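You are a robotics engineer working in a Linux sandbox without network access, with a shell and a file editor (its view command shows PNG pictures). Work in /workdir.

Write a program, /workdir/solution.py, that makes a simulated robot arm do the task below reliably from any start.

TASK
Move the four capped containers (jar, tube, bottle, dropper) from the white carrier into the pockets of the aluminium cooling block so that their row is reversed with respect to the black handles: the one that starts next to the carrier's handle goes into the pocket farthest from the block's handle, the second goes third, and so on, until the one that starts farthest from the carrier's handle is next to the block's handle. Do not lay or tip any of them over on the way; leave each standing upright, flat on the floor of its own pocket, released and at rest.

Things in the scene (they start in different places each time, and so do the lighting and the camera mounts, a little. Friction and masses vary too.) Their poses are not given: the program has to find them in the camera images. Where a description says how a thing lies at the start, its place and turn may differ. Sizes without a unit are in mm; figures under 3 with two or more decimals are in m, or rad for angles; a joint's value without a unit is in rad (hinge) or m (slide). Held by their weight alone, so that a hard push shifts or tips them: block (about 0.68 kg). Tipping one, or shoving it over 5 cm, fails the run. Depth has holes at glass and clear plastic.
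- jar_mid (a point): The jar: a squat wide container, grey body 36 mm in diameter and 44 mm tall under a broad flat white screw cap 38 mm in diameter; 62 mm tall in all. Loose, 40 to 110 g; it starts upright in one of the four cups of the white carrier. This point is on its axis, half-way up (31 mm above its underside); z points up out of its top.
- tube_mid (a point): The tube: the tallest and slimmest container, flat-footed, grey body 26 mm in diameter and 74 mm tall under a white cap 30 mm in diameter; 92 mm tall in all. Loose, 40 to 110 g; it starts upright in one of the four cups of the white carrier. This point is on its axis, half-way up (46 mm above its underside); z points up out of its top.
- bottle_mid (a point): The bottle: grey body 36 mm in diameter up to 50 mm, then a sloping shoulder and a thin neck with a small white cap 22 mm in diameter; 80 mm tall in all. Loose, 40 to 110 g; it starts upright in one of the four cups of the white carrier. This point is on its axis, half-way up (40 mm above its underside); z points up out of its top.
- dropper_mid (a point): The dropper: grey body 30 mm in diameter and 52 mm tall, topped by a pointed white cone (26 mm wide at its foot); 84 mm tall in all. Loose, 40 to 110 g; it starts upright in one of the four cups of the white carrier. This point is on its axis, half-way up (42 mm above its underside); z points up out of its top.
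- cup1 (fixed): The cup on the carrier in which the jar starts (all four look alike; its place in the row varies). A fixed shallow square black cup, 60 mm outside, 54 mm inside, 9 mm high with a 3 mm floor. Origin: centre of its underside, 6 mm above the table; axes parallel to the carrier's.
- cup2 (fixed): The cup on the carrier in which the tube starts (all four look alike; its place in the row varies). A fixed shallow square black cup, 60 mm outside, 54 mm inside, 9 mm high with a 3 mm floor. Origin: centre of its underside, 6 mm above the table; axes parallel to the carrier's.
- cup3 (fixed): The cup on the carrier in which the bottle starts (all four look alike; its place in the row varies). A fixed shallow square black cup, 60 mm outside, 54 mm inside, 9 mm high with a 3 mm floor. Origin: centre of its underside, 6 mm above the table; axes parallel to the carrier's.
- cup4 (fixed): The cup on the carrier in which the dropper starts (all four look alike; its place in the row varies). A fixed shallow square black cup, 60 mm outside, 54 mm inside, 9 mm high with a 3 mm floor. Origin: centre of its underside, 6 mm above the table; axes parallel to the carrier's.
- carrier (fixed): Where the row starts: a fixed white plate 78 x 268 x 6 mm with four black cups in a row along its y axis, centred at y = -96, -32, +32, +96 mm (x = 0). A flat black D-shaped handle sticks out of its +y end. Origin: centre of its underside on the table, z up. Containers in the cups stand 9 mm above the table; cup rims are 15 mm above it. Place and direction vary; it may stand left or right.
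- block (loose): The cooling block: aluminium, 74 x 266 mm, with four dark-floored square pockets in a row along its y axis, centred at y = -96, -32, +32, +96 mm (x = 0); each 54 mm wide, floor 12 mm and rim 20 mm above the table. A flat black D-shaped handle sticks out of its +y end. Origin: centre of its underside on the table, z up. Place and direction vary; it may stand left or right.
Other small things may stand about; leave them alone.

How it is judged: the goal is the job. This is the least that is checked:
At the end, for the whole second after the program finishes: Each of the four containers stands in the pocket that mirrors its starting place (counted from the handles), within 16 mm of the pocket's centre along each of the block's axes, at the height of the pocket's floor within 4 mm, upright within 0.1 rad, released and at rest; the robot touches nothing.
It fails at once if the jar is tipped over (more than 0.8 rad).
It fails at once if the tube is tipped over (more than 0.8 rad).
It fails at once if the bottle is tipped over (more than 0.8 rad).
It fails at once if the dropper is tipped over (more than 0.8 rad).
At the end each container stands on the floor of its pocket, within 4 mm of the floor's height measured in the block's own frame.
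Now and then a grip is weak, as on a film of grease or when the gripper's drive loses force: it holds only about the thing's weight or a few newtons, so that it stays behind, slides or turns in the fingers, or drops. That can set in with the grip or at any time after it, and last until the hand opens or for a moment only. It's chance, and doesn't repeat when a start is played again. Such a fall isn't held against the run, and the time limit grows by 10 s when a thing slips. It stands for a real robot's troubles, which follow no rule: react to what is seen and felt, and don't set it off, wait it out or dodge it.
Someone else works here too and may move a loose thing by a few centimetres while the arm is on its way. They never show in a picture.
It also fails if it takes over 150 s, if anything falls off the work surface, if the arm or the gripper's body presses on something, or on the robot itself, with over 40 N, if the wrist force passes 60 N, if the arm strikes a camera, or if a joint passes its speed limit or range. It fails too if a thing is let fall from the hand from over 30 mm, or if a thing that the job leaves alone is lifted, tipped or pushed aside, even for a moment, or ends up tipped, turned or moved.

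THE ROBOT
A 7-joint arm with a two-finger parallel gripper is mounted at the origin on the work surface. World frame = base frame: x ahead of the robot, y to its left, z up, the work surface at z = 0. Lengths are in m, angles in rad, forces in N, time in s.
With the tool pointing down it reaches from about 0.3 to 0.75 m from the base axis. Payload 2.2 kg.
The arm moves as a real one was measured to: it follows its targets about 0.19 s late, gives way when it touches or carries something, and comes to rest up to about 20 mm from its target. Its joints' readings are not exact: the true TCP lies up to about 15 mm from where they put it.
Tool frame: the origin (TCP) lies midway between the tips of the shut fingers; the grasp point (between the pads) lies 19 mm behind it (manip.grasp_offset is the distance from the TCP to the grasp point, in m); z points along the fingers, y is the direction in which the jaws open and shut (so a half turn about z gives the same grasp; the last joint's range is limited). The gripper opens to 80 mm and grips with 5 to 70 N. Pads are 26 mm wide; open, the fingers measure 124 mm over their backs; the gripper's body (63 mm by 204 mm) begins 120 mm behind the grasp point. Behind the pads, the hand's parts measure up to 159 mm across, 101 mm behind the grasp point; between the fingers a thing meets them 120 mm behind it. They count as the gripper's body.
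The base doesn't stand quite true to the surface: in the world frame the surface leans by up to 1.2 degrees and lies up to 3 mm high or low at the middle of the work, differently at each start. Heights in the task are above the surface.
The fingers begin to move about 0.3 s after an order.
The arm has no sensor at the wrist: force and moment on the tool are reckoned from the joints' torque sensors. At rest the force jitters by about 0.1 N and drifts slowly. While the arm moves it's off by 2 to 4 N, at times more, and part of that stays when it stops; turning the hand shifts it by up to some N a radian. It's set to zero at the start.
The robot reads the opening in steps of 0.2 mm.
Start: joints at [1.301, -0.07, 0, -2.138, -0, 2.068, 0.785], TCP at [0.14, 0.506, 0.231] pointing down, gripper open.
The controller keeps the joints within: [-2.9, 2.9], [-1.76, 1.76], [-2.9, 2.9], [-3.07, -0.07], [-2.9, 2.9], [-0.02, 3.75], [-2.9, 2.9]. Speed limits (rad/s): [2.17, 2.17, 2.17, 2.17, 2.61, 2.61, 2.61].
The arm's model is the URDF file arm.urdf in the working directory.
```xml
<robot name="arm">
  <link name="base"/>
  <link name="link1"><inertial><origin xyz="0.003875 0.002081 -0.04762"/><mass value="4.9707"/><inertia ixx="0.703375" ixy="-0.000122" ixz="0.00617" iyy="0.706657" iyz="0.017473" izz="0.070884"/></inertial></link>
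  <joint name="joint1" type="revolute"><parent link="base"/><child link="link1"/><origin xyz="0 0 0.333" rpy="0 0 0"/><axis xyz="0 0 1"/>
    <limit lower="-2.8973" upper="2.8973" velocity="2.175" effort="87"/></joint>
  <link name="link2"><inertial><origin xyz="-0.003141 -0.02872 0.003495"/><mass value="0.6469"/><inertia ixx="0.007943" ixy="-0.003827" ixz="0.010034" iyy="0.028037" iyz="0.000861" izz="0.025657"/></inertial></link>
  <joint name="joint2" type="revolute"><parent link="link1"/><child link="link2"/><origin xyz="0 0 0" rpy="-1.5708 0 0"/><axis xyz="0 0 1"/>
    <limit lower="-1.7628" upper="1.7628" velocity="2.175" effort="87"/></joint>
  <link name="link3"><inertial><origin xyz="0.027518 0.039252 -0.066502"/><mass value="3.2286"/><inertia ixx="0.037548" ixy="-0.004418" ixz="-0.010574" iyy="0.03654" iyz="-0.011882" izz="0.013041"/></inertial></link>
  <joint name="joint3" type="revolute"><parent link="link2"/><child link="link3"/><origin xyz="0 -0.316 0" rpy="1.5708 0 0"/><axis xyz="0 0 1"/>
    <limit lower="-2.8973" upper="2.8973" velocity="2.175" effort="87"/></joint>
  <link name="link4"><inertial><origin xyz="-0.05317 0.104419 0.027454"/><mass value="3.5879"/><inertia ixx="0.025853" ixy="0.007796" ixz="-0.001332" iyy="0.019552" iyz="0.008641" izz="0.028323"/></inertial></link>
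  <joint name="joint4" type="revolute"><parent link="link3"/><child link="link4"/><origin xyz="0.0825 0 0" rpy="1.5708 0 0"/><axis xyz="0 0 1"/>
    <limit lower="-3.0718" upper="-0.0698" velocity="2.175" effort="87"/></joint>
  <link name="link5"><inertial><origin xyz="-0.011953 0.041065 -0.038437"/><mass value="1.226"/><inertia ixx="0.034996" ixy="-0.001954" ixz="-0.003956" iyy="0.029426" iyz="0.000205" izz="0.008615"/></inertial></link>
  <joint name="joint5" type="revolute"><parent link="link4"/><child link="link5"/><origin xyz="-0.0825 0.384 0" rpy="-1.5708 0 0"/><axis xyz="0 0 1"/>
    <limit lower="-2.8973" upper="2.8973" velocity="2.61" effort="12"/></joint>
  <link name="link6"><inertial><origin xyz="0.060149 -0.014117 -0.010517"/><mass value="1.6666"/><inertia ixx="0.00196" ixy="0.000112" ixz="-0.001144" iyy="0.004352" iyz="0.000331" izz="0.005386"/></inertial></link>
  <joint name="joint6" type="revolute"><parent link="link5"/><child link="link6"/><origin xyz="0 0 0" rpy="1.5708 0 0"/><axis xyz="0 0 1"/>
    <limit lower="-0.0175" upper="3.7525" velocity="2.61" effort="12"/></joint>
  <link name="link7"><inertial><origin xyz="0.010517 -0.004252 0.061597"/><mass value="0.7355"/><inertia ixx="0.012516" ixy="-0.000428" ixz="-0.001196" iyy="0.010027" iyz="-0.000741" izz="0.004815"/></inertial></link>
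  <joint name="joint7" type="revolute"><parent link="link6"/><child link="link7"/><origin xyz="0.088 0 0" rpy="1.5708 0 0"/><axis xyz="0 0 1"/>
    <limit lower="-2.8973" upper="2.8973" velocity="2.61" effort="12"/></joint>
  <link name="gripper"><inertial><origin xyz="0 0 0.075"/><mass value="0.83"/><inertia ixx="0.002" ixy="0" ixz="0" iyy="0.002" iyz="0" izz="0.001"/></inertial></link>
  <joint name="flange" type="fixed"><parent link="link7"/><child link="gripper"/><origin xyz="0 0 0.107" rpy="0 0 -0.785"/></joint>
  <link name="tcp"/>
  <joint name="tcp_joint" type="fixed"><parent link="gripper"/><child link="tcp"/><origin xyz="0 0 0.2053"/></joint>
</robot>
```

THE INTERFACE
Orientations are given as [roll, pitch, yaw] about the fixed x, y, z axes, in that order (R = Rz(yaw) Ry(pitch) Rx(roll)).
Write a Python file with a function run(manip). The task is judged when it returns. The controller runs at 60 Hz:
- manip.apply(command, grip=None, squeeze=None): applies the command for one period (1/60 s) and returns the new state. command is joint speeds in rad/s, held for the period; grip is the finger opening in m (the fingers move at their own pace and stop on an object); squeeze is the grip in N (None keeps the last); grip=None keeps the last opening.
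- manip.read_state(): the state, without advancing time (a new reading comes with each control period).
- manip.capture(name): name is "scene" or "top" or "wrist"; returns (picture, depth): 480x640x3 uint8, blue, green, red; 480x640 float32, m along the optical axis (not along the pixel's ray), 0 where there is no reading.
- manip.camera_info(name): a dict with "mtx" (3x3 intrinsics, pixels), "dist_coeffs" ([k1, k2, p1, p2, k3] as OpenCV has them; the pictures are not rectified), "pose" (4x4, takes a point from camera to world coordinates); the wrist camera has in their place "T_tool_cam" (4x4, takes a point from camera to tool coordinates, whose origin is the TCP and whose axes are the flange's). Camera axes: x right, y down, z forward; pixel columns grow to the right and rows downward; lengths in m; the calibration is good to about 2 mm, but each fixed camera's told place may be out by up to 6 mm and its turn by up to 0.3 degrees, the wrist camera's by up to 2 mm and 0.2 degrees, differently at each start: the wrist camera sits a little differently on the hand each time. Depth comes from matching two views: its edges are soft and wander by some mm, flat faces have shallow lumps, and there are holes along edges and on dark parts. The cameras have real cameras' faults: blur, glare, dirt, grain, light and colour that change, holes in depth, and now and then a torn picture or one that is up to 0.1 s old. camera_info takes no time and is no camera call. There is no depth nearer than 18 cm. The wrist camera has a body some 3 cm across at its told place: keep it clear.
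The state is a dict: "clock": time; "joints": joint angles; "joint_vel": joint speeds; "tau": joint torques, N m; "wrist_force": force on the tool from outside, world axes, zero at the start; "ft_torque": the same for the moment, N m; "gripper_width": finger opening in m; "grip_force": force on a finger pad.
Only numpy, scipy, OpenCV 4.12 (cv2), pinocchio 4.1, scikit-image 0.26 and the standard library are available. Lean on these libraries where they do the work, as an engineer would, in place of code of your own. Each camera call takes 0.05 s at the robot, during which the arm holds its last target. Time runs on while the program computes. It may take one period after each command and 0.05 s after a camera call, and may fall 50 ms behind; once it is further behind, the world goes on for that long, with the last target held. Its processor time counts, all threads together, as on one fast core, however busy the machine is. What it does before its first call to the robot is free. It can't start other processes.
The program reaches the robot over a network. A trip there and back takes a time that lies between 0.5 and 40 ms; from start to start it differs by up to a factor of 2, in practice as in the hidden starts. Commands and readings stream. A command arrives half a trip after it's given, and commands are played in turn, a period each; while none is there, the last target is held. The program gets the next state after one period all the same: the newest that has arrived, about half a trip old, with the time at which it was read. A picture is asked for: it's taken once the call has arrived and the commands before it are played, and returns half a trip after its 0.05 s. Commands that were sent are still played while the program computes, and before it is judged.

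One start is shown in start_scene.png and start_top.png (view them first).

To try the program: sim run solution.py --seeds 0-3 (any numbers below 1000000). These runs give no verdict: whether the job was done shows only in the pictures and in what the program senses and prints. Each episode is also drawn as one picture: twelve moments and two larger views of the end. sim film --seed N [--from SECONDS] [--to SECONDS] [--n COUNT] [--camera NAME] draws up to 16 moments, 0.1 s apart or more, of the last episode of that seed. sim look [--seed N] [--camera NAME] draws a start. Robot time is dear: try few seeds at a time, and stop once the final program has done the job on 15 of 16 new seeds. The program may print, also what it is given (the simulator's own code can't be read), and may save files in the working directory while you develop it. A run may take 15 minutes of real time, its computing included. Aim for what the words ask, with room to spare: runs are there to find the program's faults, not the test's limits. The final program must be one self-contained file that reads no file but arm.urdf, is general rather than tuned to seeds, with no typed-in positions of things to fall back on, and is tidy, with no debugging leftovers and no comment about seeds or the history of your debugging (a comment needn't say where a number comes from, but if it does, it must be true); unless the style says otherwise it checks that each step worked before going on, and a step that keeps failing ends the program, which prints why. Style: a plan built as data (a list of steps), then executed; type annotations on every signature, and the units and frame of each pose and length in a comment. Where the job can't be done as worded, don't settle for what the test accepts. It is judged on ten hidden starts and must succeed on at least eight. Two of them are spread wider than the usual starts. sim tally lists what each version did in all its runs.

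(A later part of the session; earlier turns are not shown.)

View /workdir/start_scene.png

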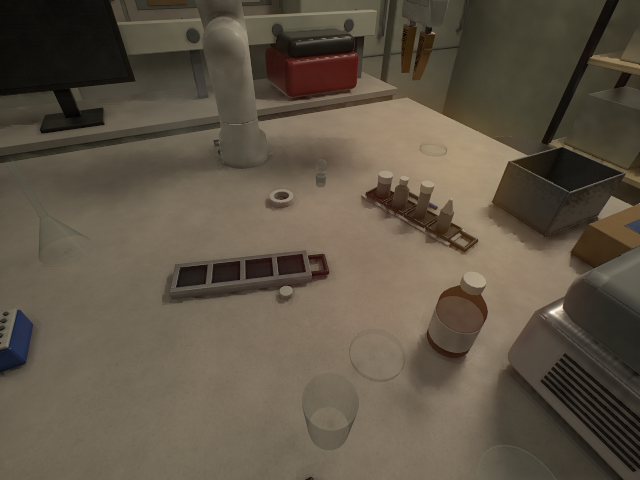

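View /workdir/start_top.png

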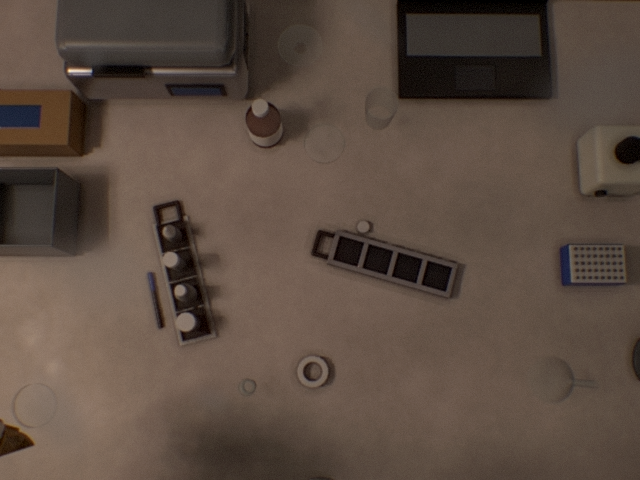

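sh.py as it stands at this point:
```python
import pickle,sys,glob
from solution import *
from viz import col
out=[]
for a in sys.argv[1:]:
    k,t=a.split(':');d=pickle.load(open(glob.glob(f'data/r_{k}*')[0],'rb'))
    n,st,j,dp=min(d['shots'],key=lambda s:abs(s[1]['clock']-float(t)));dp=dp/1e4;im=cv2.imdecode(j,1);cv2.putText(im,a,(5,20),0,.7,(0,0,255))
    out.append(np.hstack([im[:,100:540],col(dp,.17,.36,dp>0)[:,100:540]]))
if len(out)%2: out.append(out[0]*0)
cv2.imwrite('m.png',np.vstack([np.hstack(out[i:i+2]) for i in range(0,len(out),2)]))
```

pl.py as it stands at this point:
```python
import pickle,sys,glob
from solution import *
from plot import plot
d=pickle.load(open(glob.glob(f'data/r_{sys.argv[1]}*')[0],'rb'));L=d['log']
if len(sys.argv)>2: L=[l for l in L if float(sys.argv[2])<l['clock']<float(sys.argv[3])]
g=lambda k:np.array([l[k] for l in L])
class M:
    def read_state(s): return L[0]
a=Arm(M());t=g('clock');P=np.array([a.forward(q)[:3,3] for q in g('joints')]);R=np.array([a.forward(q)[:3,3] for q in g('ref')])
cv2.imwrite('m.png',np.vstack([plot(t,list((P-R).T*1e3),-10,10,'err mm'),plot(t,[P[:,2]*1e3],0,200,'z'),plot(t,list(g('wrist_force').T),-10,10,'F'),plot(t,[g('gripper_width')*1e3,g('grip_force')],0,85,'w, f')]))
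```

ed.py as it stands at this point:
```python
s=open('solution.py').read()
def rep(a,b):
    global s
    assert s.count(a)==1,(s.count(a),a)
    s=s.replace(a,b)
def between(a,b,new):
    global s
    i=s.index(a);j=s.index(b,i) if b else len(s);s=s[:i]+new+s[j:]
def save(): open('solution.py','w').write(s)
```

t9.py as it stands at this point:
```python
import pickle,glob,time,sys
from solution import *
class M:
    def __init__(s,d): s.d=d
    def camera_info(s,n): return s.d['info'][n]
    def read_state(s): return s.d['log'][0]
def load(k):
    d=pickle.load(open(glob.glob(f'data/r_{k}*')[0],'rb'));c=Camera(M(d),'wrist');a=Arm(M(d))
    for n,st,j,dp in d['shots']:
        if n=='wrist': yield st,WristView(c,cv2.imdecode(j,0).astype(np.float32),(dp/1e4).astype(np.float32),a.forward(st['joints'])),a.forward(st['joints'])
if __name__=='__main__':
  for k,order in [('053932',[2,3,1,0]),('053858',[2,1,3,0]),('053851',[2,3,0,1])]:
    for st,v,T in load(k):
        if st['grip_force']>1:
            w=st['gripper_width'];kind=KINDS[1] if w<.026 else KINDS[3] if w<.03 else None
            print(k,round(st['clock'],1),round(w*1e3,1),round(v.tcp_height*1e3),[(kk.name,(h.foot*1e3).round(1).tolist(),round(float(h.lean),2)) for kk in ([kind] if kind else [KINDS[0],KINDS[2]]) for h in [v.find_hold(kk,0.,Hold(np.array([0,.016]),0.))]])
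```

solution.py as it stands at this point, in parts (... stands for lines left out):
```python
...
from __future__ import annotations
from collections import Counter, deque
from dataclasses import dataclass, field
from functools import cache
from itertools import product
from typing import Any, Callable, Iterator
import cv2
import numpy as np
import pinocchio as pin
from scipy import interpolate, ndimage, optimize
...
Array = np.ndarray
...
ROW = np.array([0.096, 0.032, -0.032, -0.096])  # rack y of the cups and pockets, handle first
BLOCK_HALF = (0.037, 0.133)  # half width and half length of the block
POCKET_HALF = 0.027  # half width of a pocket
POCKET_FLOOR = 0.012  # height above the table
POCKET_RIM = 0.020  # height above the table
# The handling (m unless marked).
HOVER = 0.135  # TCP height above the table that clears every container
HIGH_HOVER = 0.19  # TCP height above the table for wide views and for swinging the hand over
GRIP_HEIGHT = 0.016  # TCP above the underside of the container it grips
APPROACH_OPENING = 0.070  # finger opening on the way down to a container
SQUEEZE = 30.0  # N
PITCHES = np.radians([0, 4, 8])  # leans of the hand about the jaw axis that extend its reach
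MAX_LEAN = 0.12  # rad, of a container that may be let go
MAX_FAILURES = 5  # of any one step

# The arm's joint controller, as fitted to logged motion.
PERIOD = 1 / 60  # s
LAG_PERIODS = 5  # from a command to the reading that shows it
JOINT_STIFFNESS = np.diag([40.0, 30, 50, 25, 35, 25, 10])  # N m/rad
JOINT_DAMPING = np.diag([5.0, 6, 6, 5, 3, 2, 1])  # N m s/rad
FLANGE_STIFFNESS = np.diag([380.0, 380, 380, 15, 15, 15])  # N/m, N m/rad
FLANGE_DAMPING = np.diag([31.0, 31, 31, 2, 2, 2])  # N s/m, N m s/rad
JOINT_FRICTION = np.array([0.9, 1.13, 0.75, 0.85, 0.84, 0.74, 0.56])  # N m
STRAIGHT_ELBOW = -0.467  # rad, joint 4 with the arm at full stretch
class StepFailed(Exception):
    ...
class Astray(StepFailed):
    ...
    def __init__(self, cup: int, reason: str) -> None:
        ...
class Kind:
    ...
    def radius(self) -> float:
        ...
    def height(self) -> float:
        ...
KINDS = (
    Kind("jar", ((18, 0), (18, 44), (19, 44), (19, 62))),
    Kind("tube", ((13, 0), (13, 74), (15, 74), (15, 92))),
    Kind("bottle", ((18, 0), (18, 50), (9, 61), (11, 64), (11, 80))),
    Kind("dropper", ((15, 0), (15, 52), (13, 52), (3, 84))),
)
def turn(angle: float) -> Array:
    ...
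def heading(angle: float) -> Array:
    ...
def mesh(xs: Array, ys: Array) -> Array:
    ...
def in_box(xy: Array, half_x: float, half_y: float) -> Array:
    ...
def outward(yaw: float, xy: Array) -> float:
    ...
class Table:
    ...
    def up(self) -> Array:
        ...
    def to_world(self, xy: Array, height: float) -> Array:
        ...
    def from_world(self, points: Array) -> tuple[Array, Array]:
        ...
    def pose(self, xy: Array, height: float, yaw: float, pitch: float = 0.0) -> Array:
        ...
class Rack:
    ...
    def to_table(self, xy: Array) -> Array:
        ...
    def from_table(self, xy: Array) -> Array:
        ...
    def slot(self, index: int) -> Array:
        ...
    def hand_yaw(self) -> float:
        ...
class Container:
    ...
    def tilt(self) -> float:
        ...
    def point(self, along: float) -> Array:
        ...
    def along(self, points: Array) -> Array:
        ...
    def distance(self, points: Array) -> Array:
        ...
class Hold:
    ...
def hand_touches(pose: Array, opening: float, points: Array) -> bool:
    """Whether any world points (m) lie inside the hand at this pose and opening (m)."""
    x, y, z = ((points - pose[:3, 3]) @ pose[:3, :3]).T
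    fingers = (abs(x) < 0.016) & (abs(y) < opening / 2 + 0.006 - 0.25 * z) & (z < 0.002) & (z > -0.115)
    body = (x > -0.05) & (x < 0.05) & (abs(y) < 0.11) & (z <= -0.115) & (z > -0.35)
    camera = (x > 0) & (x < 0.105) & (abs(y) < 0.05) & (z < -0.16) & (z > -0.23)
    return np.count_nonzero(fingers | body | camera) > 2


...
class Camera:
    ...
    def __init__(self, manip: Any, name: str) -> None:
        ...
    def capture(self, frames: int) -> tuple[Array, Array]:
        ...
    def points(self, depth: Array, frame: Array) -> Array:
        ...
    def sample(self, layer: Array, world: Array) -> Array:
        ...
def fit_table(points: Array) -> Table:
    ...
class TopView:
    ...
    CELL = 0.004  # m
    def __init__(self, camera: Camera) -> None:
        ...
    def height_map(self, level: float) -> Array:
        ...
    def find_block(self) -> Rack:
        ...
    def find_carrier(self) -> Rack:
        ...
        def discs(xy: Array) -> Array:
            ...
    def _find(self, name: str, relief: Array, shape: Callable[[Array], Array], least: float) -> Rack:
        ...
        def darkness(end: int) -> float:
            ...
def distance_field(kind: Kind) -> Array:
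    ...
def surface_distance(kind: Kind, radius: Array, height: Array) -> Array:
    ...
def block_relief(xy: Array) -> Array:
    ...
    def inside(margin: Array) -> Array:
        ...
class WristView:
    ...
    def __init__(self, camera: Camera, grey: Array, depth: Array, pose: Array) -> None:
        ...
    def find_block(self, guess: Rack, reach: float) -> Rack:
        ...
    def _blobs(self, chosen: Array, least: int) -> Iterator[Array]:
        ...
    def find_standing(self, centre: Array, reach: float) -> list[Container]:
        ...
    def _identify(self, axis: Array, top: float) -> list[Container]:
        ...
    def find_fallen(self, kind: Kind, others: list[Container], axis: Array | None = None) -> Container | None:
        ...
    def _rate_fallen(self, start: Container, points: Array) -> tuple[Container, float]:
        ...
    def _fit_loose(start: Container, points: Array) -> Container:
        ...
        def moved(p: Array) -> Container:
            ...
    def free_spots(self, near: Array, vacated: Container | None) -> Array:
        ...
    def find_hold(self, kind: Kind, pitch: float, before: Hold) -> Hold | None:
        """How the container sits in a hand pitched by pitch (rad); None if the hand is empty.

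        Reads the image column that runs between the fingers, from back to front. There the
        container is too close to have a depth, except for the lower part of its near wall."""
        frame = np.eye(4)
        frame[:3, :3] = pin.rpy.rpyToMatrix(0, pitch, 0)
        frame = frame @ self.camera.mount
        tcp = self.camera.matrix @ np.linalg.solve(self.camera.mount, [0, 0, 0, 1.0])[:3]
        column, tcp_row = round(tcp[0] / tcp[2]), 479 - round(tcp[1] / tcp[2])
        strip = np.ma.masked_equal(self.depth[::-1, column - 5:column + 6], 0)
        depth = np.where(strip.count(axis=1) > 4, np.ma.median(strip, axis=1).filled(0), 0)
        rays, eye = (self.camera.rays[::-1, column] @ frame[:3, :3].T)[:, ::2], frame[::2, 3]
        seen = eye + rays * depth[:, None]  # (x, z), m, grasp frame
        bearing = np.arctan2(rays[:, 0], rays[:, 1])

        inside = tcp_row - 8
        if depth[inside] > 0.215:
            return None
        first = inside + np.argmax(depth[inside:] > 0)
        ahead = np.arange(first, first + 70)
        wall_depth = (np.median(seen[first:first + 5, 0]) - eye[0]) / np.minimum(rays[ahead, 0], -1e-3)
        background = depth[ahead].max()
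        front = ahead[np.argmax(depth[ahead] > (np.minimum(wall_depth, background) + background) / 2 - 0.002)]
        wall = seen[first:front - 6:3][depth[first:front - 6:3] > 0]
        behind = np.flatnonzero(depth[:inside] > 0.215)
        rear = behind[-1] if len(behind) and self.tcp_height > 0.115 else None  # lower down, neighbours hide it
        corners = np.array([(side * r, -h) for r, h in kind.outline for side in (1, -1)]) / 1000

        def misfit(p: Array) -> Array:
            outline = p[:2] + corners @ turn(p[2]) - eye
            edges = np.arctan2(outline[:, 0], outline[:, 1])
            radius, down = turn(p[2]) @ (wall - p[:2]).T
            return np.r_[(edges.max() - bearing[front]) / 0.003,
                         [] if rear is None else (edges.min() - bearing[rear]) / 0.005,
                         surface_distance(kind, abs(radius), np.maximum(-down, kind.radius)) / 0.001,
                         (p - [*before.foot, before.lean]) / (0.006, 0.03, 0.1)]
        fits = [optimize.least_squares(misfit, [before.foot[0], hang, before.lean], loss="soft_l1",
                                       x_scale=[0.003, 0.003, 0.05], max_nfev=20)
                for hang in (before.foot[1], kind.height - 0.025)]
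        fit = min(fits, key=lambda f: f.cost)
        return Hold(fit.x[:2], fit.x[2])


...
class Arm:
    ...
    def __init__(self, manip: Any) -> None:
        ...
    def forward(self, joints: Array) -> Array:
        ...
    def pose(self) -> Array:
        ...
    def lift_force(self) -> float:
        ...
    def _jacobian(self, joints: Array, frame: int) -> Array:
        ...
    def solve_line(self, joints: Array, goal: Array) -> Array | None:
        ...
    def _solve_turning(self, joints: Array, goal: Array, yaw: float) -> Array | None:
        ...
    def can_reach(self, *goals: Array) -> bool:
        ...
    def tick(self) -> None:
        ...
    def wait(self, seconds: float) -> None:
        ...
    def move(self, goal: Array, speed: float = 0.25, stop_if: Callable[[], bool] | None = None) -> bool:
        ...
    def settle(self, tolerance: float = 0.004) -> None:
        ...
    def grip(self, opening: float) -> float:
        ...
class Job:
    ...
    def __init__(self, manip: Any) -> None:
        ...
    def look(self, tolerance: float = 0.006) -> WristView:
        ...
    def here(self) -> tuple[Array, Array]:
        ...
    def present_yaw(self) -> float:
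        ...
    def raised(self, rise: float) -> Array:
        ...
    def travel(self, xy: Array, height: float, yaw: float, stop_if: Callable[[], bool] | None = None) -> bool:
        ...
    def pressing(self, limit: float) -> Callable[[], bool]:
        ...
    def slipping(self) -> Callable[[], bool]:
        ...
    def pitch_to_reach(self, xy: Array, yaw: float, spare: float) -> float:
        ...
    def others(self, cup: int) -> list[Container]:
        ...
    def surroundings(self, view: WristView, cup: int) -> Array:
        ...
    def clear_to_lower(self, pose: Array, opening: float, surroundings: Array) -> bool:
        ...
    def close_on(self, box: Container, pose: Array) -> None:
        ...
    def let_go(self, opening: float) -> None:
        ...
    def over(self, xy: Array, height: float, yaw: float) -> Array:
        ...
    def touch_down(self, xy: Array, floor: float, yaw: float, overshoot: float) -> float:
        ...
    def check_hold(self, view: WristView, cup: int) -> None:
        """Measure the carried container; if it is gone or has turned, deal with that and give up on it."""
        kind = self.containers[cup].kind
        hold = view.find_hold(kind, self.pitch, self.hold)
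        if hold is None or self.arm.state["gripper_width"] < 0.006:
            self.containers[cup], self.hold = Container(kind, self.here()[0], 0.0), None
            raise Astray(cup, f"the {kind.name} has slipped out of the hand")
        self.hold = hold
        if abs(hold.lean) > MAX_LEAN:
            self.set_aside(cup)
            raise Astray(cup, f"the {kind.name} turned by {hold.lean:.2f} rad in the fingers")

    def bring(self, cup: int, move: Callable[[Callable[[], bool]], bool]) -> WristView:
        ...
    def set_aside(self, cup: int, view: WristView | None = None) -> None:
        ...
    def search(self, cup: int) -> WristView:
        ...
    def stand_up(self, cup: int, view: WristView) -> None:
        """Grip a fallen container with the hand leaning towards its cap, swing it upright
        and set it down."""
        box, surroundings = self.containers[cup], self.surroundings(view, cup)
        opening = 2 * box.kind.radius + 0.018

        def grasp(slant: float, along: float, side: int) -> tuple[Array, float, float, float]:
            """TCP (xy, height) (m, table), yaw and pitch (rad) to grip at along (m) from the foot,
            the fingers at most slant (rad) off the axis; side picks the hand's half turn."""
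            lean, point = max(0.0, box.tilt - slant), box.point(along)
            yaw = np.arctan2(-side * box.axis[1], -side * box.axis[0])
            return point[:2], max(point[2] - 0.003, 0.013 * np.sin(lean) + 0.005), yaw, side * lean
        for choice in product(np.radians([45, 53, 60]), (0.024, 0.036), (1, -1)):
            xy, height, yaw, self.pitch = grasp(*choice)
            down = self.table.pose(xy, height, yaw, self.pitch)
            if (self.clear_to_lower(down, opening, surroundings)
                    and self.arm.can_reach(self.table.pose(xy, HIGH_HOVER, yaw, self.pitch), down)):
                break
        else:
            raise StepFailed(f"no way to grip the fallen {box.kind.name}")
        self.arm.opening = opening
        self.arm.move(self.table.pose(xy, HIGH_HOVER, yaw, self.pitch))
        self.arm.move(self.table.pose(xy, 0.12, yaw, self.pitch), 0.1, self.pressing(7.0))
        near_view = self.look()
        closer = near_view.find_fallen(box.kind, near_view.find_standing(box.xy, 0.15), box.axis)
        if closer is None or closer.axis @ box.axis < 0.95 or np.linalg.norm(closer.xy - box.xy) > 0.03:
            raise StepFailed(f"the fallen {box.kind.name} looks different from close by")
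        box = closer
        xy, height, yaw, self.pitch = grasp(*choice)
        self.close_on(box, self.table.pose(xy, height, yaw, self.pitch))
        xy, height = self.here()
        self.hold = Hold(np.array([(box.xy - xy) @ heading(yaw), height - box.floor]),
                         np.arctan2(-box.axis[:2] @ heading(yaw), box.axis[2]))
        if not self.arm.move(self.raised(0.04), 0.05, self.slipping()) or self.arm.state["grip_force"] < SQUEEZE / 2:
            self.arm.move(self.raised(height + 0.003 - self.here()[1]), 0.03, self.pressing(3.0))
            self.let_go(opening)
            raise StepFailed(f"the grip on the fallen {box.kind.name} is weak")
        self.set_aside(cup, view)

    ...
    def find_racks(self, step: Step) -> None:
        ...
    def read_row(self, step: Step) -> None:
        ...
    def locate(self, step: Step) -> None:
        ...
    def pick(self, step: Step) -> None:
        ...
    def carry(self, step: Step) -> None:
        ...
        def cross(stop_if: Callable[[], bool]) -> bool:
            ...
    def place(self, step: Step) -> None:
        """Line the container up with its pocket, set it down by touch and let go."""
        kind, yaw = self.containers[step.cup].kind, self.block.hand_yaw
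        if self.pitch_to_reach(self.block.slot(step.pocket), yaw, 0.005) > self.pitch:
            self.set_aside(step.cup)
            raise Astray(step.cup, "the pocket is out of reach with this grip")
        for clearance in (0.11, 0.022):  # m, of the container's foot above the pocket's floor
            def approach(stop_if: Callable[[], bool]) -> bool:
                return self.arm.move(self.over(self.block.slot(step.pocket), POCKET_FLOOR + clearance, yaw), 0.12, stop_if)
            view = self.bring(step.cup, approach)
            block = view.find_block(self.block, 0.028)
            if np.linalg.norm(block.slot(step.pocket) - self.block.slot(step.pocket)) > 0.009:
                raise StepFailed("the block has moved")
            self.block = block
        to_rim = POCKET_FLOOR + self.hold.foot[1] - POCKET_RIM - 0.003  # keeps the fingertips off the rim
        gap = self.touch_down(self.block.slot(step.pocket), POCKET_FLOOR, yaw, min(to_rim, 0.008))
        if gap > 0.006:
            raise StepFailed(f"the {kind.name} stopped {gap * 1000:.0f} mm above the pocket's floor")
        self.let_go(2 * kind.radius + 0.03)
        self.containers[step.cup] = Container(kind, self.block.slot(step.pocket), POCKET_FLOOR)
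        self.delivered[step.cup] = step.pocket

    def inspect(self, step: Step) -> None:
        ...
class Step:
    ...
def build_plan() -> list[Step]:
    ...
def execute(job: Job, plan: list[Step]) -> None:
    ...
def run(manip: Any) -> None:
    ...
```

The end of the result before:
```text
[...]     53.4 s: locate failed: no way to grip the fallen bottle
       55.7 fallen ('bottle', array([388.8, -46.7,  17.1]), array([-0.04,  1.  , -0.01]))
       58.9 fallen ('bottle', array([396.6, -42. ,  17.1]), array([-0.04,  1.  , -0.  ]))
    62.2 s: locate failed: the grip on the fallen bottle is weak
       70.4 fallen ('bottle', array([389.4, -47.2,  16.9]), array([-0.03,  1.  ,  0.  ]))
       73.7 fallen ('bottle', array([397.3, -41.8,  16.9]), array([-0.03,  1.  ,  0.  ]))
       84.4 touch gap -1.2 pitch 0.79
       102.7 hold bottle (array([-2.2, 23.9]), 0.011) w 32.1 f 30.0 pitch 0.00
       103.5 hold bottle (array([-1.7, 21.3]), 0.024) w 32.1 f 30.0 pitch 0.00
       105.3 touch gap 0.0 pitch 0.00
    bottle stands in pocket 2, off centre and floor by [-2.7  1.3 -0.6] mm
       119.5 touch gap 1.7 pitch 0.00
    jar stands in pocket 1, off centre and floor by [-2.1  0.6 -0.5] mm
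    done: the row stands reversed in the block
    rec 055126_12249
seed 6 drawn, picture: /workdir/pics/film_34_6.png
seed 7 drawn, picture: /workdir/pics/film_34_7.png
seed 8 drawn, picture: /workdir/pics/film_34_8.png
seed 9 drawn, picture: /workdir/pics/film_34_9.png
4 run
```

```bash
cd /workdir; python3 sh.py 055206:83.7 055206:80 055206:124.2 055126:43.8 055126:102.7 055126:58.9; cp m.png m0.png; python3 pl.py 055126 42 66
```

View /workdir/m0.png

View /workdir/m.png

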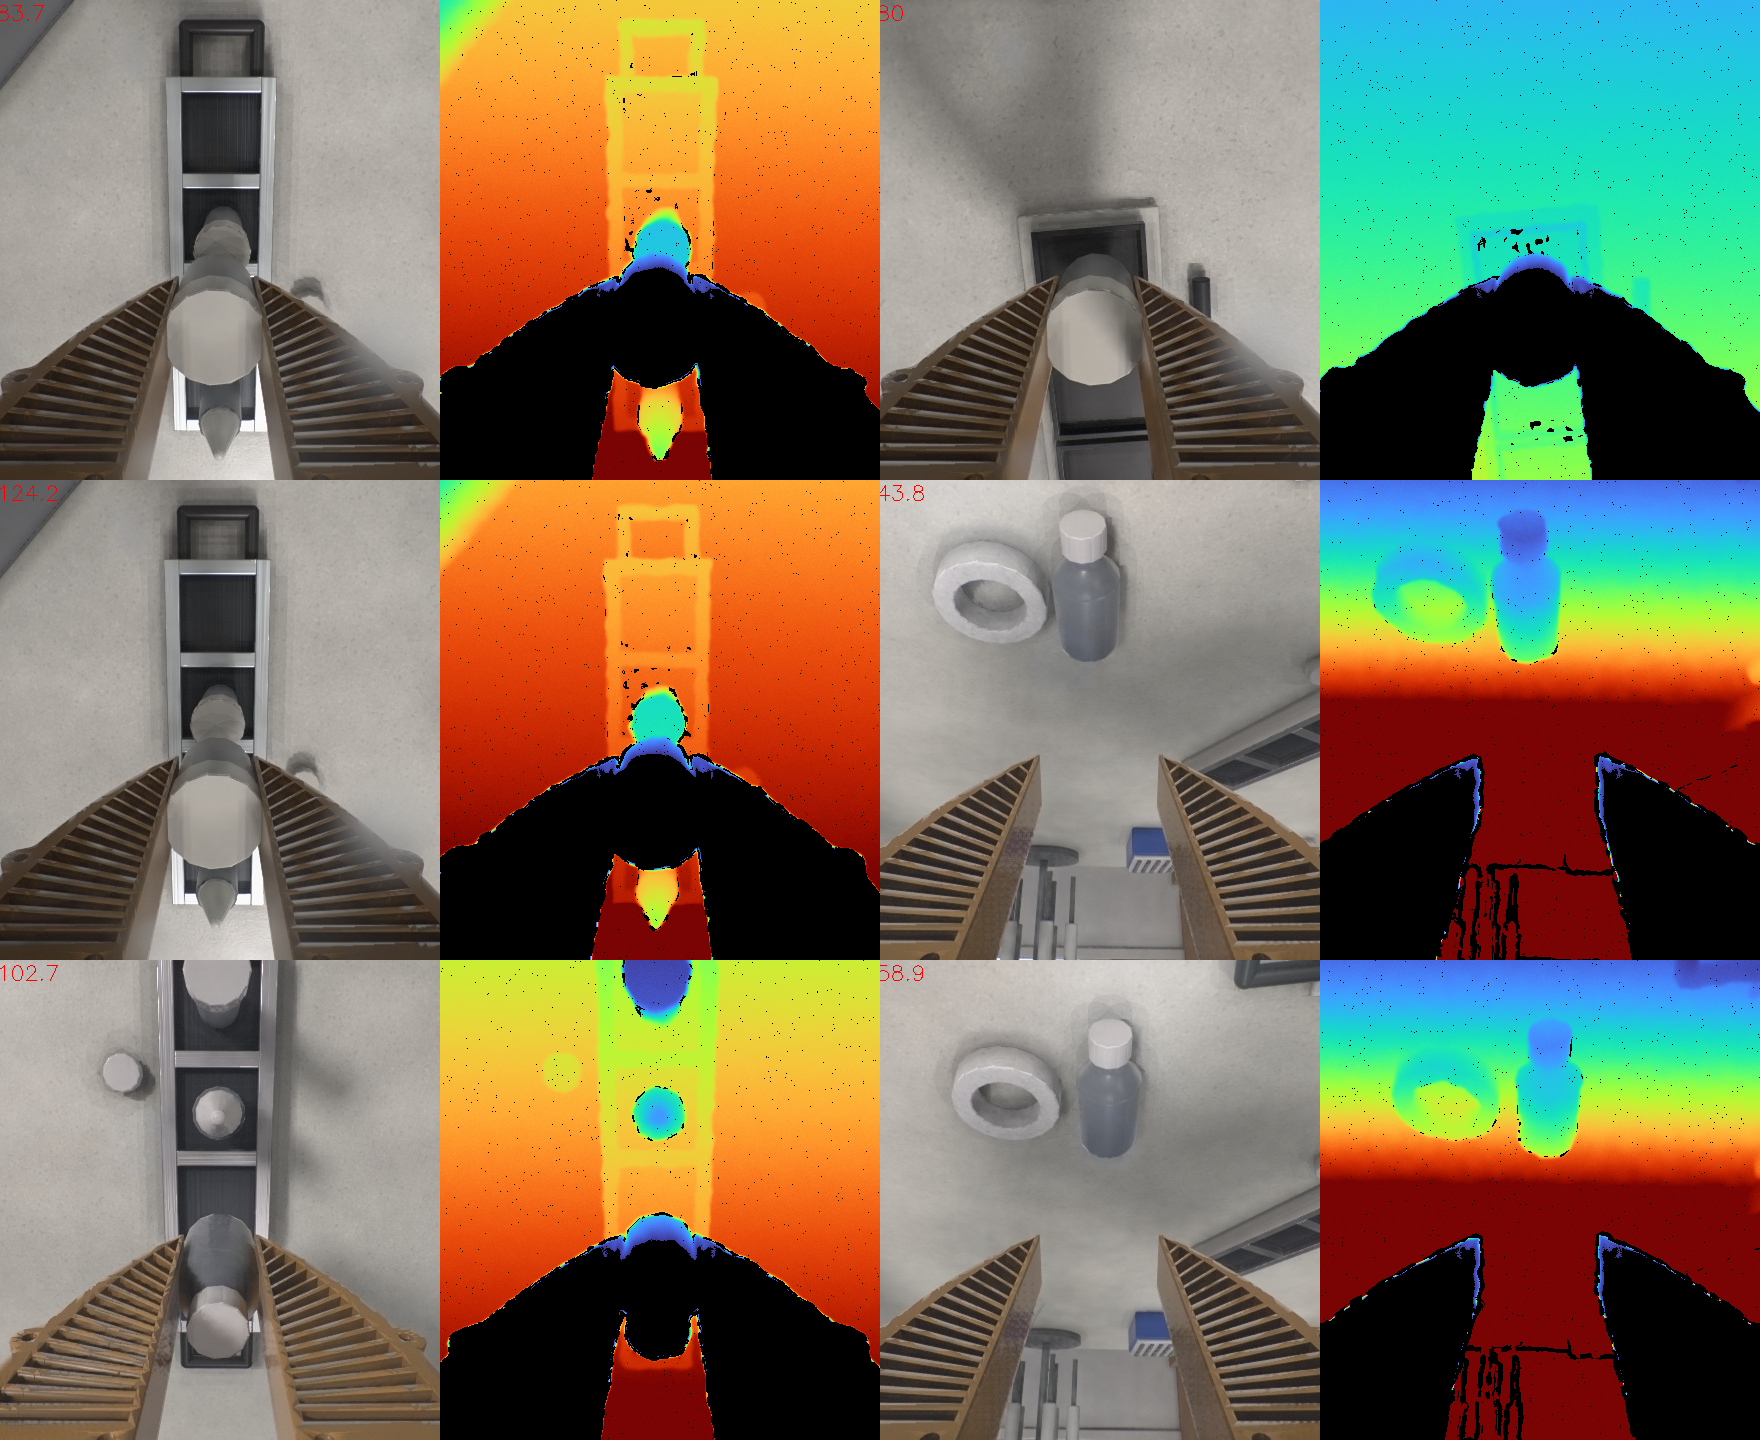

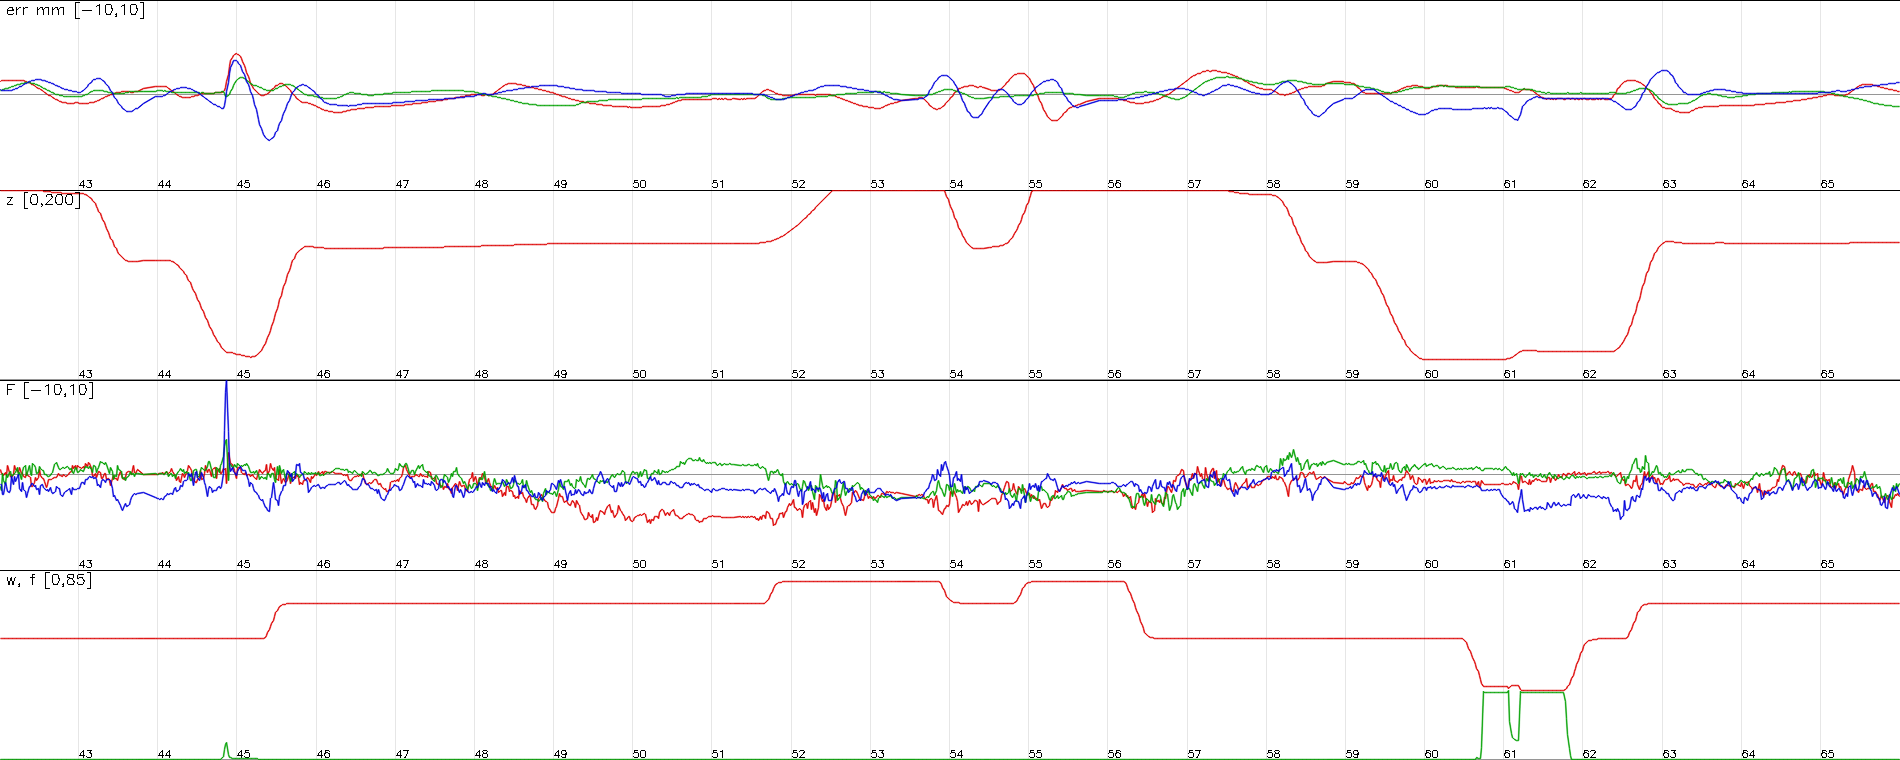

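```bash
cd /workdir; cat > edit7.py <<'E'
from ed import *
between("        first = inside + np.argmax","        behind = np",'''        rows = inside + np.flatnonzero(depth[inside:])
        if len(rows) < 30:
            raise StepFailed("the wrist camera gives no depth ahead of the fingers")
        level = np.flatnonzero(depth[rows[4:]] - depth[rows[:-4]] < 0.001)  # the wall ends before these
        rows = rows[:level[level > 3].min(initial=90) + 3]
        background = depth[rows].max()
        wall_depth = (np.median(seen[rows[:5], 0]) - eye[0]) / np.minimum(rays[rows, 0], -1e-3)
        front = rows[np.argmax(depth[rows] > (np.minimum(wall_depth, background) + background) / 2 - 0.001)]
        wall = seen[rows[rows < front - 6][::3]]
''')
rep('''        """Measure the carried container; if it is gone or has turned, deal with that and give up on it."""''','''        """Check that the container is still in the hand and measure how it sits there."""''')
rep('''        if abs(hold.lean) > MAX_LEAN:
            self.set_aside(cup)
            raise Astray(cup, f"the {kind.name} turned by {hold.lean:.2f} rad in the fingers")
''','')
rep('''            view = self.bring(step.cup, approach)
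''','''            view = self.bring(step.cup, approach)
            if abs(lean := self.hold.lean) > MAX_LEAN:
                self.set_aside(step.cup)
                raise Astray(step.cup, f"the {kind.name} turned by {lean:.2f} rad in the fingers")
''')
rep("MAX_LEAN = 0.12","MAX_LEAN = 0.15")
rep("(abs(x) < 0.016) & (abs(y) < opening / 2 + 0.006 - 0.25 * z) & (z < 0.002)","(abs(x) < 0.018) & (abs(y) < opening / 2 + 0.01 - 0.22 * z) & (z < 0.004)")
rep("(0.024, 0.036), (1, -1)","(0.024, 0.036, 0.015), (1, -1)")
rep('''        box = closer
        xy, height, yaw, self.pitch = grasp(*choice)
        self.close_on(box, self.table.pose(xy, height, yaw, self.pitch))
''','''        box = self.containers[cup] = closer
        xy, height, yaw, self.pitch = grasp(*choice)
        down = self.table.pose(xy, height, yaw, self.pitch)
        if not self.clear_to_lower(down, opening - 0.006, self.surroundings(near_view, cup)):
            raise StepFailed(f"something lies too close to the fallen {box.kind.name}")
        self.close_on(box, down)
''')
save()
E
python3 edit7.py; cat > t12.py <<'E'
from t9 import *
import collections
N={k.name:k for k in KINDS}
for k,seq in [('055206',[(0,20,'dropper',0),(20,40,'bottle',0),(61,75,'tube',0),(78,150,'jar',.07)]),('053858',[(0,26,'bottle',0),(30,40,'tube',0),(43,53,'dropper',0),(56,70,'jar',0)]),('055052',[(0,16,'bottle',0),(20,31,'jar',0),(64,81,'dropper',0),(85,99,'tube',0)]),('055126',[(0,16,'tube',0),(20,31,'dropper',0),(90,107,'bottle',0),(110,130,'jar',0)])]:
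    for st,v,T in load(k):
        for a,b,n,p in seq:
          if st['grip_force']>1 and a<st['clock']<b and abs(np.arcsin(T[2,0])-p)<.035:
            h=v.find_hold(N[n],p,Hold(np.array([0,.016]),0.));print(k,round(st['clock'],1),n,round(v.tcp_height*1e3),h and ((h.foot*1e3).round(1).tolist(),round(float(h.lean),2)))
E
python3 t12.py
```

```text
055206 8.7 dropper 46 ([1.7, 14.7], 0.01)
055206 12.3 dropper 130 ([1.9, 15.4], 0.01)
055206 13.6 dropper 139 ([1.6, 14.9], 0.0)
055206 14.8 dropper 49 ([2.8, 11.9], 0.05)
055206 25.6 bottle 47 ([2.6, 16.6], -0.01)
055206 28.9 bottle 130 ([2.9, 17.1], 0.01)
055206 29.8 bottle 140 ([3.2, 16.4], 0.01)
055206 30.9 bottle 50 ([2.4, 16.9], -0.02)
055206 66.2 tube 38 ([3.7, 13.0], 0.01)
055206 68.8 tube 143 ([3.5, 16.5], 0.0)
055206 69.5 tube 139 ([3.8, 17.9], 0.02)
055206 70.6 tube 51 ([3.9, 15.8], 0.03)
055206 80.5 jar 46 ([0.6, 15.4], -0.02)
055206 83.7 jar 130 ([0.9, 14.2], -0.01)
055206 84.5 jar 191 ([1.1, 15.8], -0.01)
055206 95.2 jar 37 ([-1.2, 15.2], 0.02)
055206 97.2 jar 141 ([-1.4, 16.3], -0.01)
055206 98.0 jar 192 ([-0.7, 18.1], 0.02)
055206 108.7 jar 37 ([-0.2, 13.1], 0.02)
055206 110.7 jar 141 ([-0.8, 15.6], -0.01)
055206 111.5 jar 192 ([-0.1, 16.8], 0.02)
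055206 122.1 jar 37 ([-0.9, 13.6], -0.0)
055206 124.1 jar 141 ([-1.6, 17.0], -0.02)
055206 124.9 jar 192 ([-0.8, 17.7], 0.01)
055206 135.7 jar 38 ([-1.0, 35.0], -0.01)
055206 141.5 jar 37 ([-0.6, 12.6], 0.02)
055206 143.4 jar 141 ([-0.7, 15.1], -0.01)
055206 144.2 jar 192 ([-1.0, 16.8], 0.01)
053858 7.3 bottle 44 ([-1.8, 35.7], 0.0)
053858 12.8 bottle 44 ([-2.2, 36.2], 0.02)
053858 18.2 bottle 44 ([-2.9, 18.2], -0.0)
053858 21.0 bottle 143 ([-3.1, 18.0], 0.01)
053858 22.1 bottle 139 ([-2.7, 16.5], -0.0)
053858 23.1 bottle 49 ([-3.9, 19.0], -0.03)
053858 33.3 tube 45 ([-1.6, 13.6], 0.0)
053858 35.8 tube 144 ([-1.7, 15.6], 0.0)
053858 36.7 tube 135 ([-1.4, 15.8], 0.01)
053858 37.6 tube 49 ([-1.3, 14.4], 0.02)
053858 46.3 dropper 44 ([-2.8, 13.9], -0.01)
053858 48.7 dropper 144 ([-2.7, 15.1], -0.0)
053858 49.4 dropper 135 ([-2.3, 15.4], 0.0)
053858 50.4 dropper 48 ([-2.8, 15.4], -0.02)
053858 59.8 jar 44 ([-3.4, 15.8], -0.02)
053858 62.0 jar 143 ([-3.1, 17.5], 0.01)
053858 63.1 jar 136 ([-3.4, 15.5], -0.03)
053858 64.0 jar 48 ([-3.9, 15.9], -0.02)
055052 6.5 bottle 46 ([-2.1, 18.8], -0.0)
055052 10.0 bottle 150 ([-1.2, 17.1], 0.04)
055052 11.1 bottle 137 ([-1.7, 17.1], 0.02)
055052 12.1 bottle 50 ([-2.7, 18.8], -0.01)
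055052 22.7 jar 46 ([-2.2, 15.3], -0.02)
055052 26.2 jar 147 ([-1.6, 16.8], 0.01)
055052 27.0 jar 138 ([-1.6, 16.3], 0.02)
055052 28.1 jar 49 ([-2.0, 15.1], 0.0)
055052 72.3 dropper 38 ([-2.3, 15.8], -0.01)
055052 75.8 dropper 142 ([-2.0, 14.7], 0.01)
055052 76.9 dropper 138 ([-2.0, 16.0], 0.02)
055052 77.8 dropper 48 ([-3.0, 16.0], -0.02)
055052 88.3 tube 47 ([-1.6, 15.3], 0.03)
055052 92.1 tube 144 ([-1.6, 15.9], 0.02)
055052 93.4 tube 140 ([-1.3, 16.1], 0.03)
055052 94.3 tube 48 ([-2.2, 15.4], -0.0)
055126 7.5 tube 47 ([-1.0, 15.0], -0.0)
055126 10.3 tube 142 ([-0.5, 16.0], 0.02)
055126 11.2 tube 137 ([-0.5, 17.1], 0.03)
055126 12.2 tube 50 ([-0.9, 17.8], 0.01)
055126 22.4 dropper 45 ([-1.0, 13.7], 0.02)
055126 25.2 dropper 144 ([-0.4, 17.8], 0.03)
055126 25.9 dropper 139 ([-0.3, 17.3], 0.03)
055126 26.9 dropper 51 ([-0.7, 16.1], 0.02)
055126 96.3 bottle 38 ([-2.0, 17.1], 0.02)
055126 101.0 bottle 141 ([-2.2, 18.7], 0.02)
055126 102.0 bottle 141 ([-2.5, 17.5], -0.0)
055126 102.6 bottle 123 ([-2.1, 23.8], 0.01)
055126 103.4 bottle 56 ([-1.6, 21.1], 0.02)
055126 112.7 jar 46 ([-0.6, 12.5], 0.02)
055126 115.5 jar 146 ([-0.9, 16.8], 0.01)
055126 116.7 jar 141 ([-0.9, 16.3], 0.01)
055126 117.8 jar 50 ([-0.7, 13.1], 0.03)
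```

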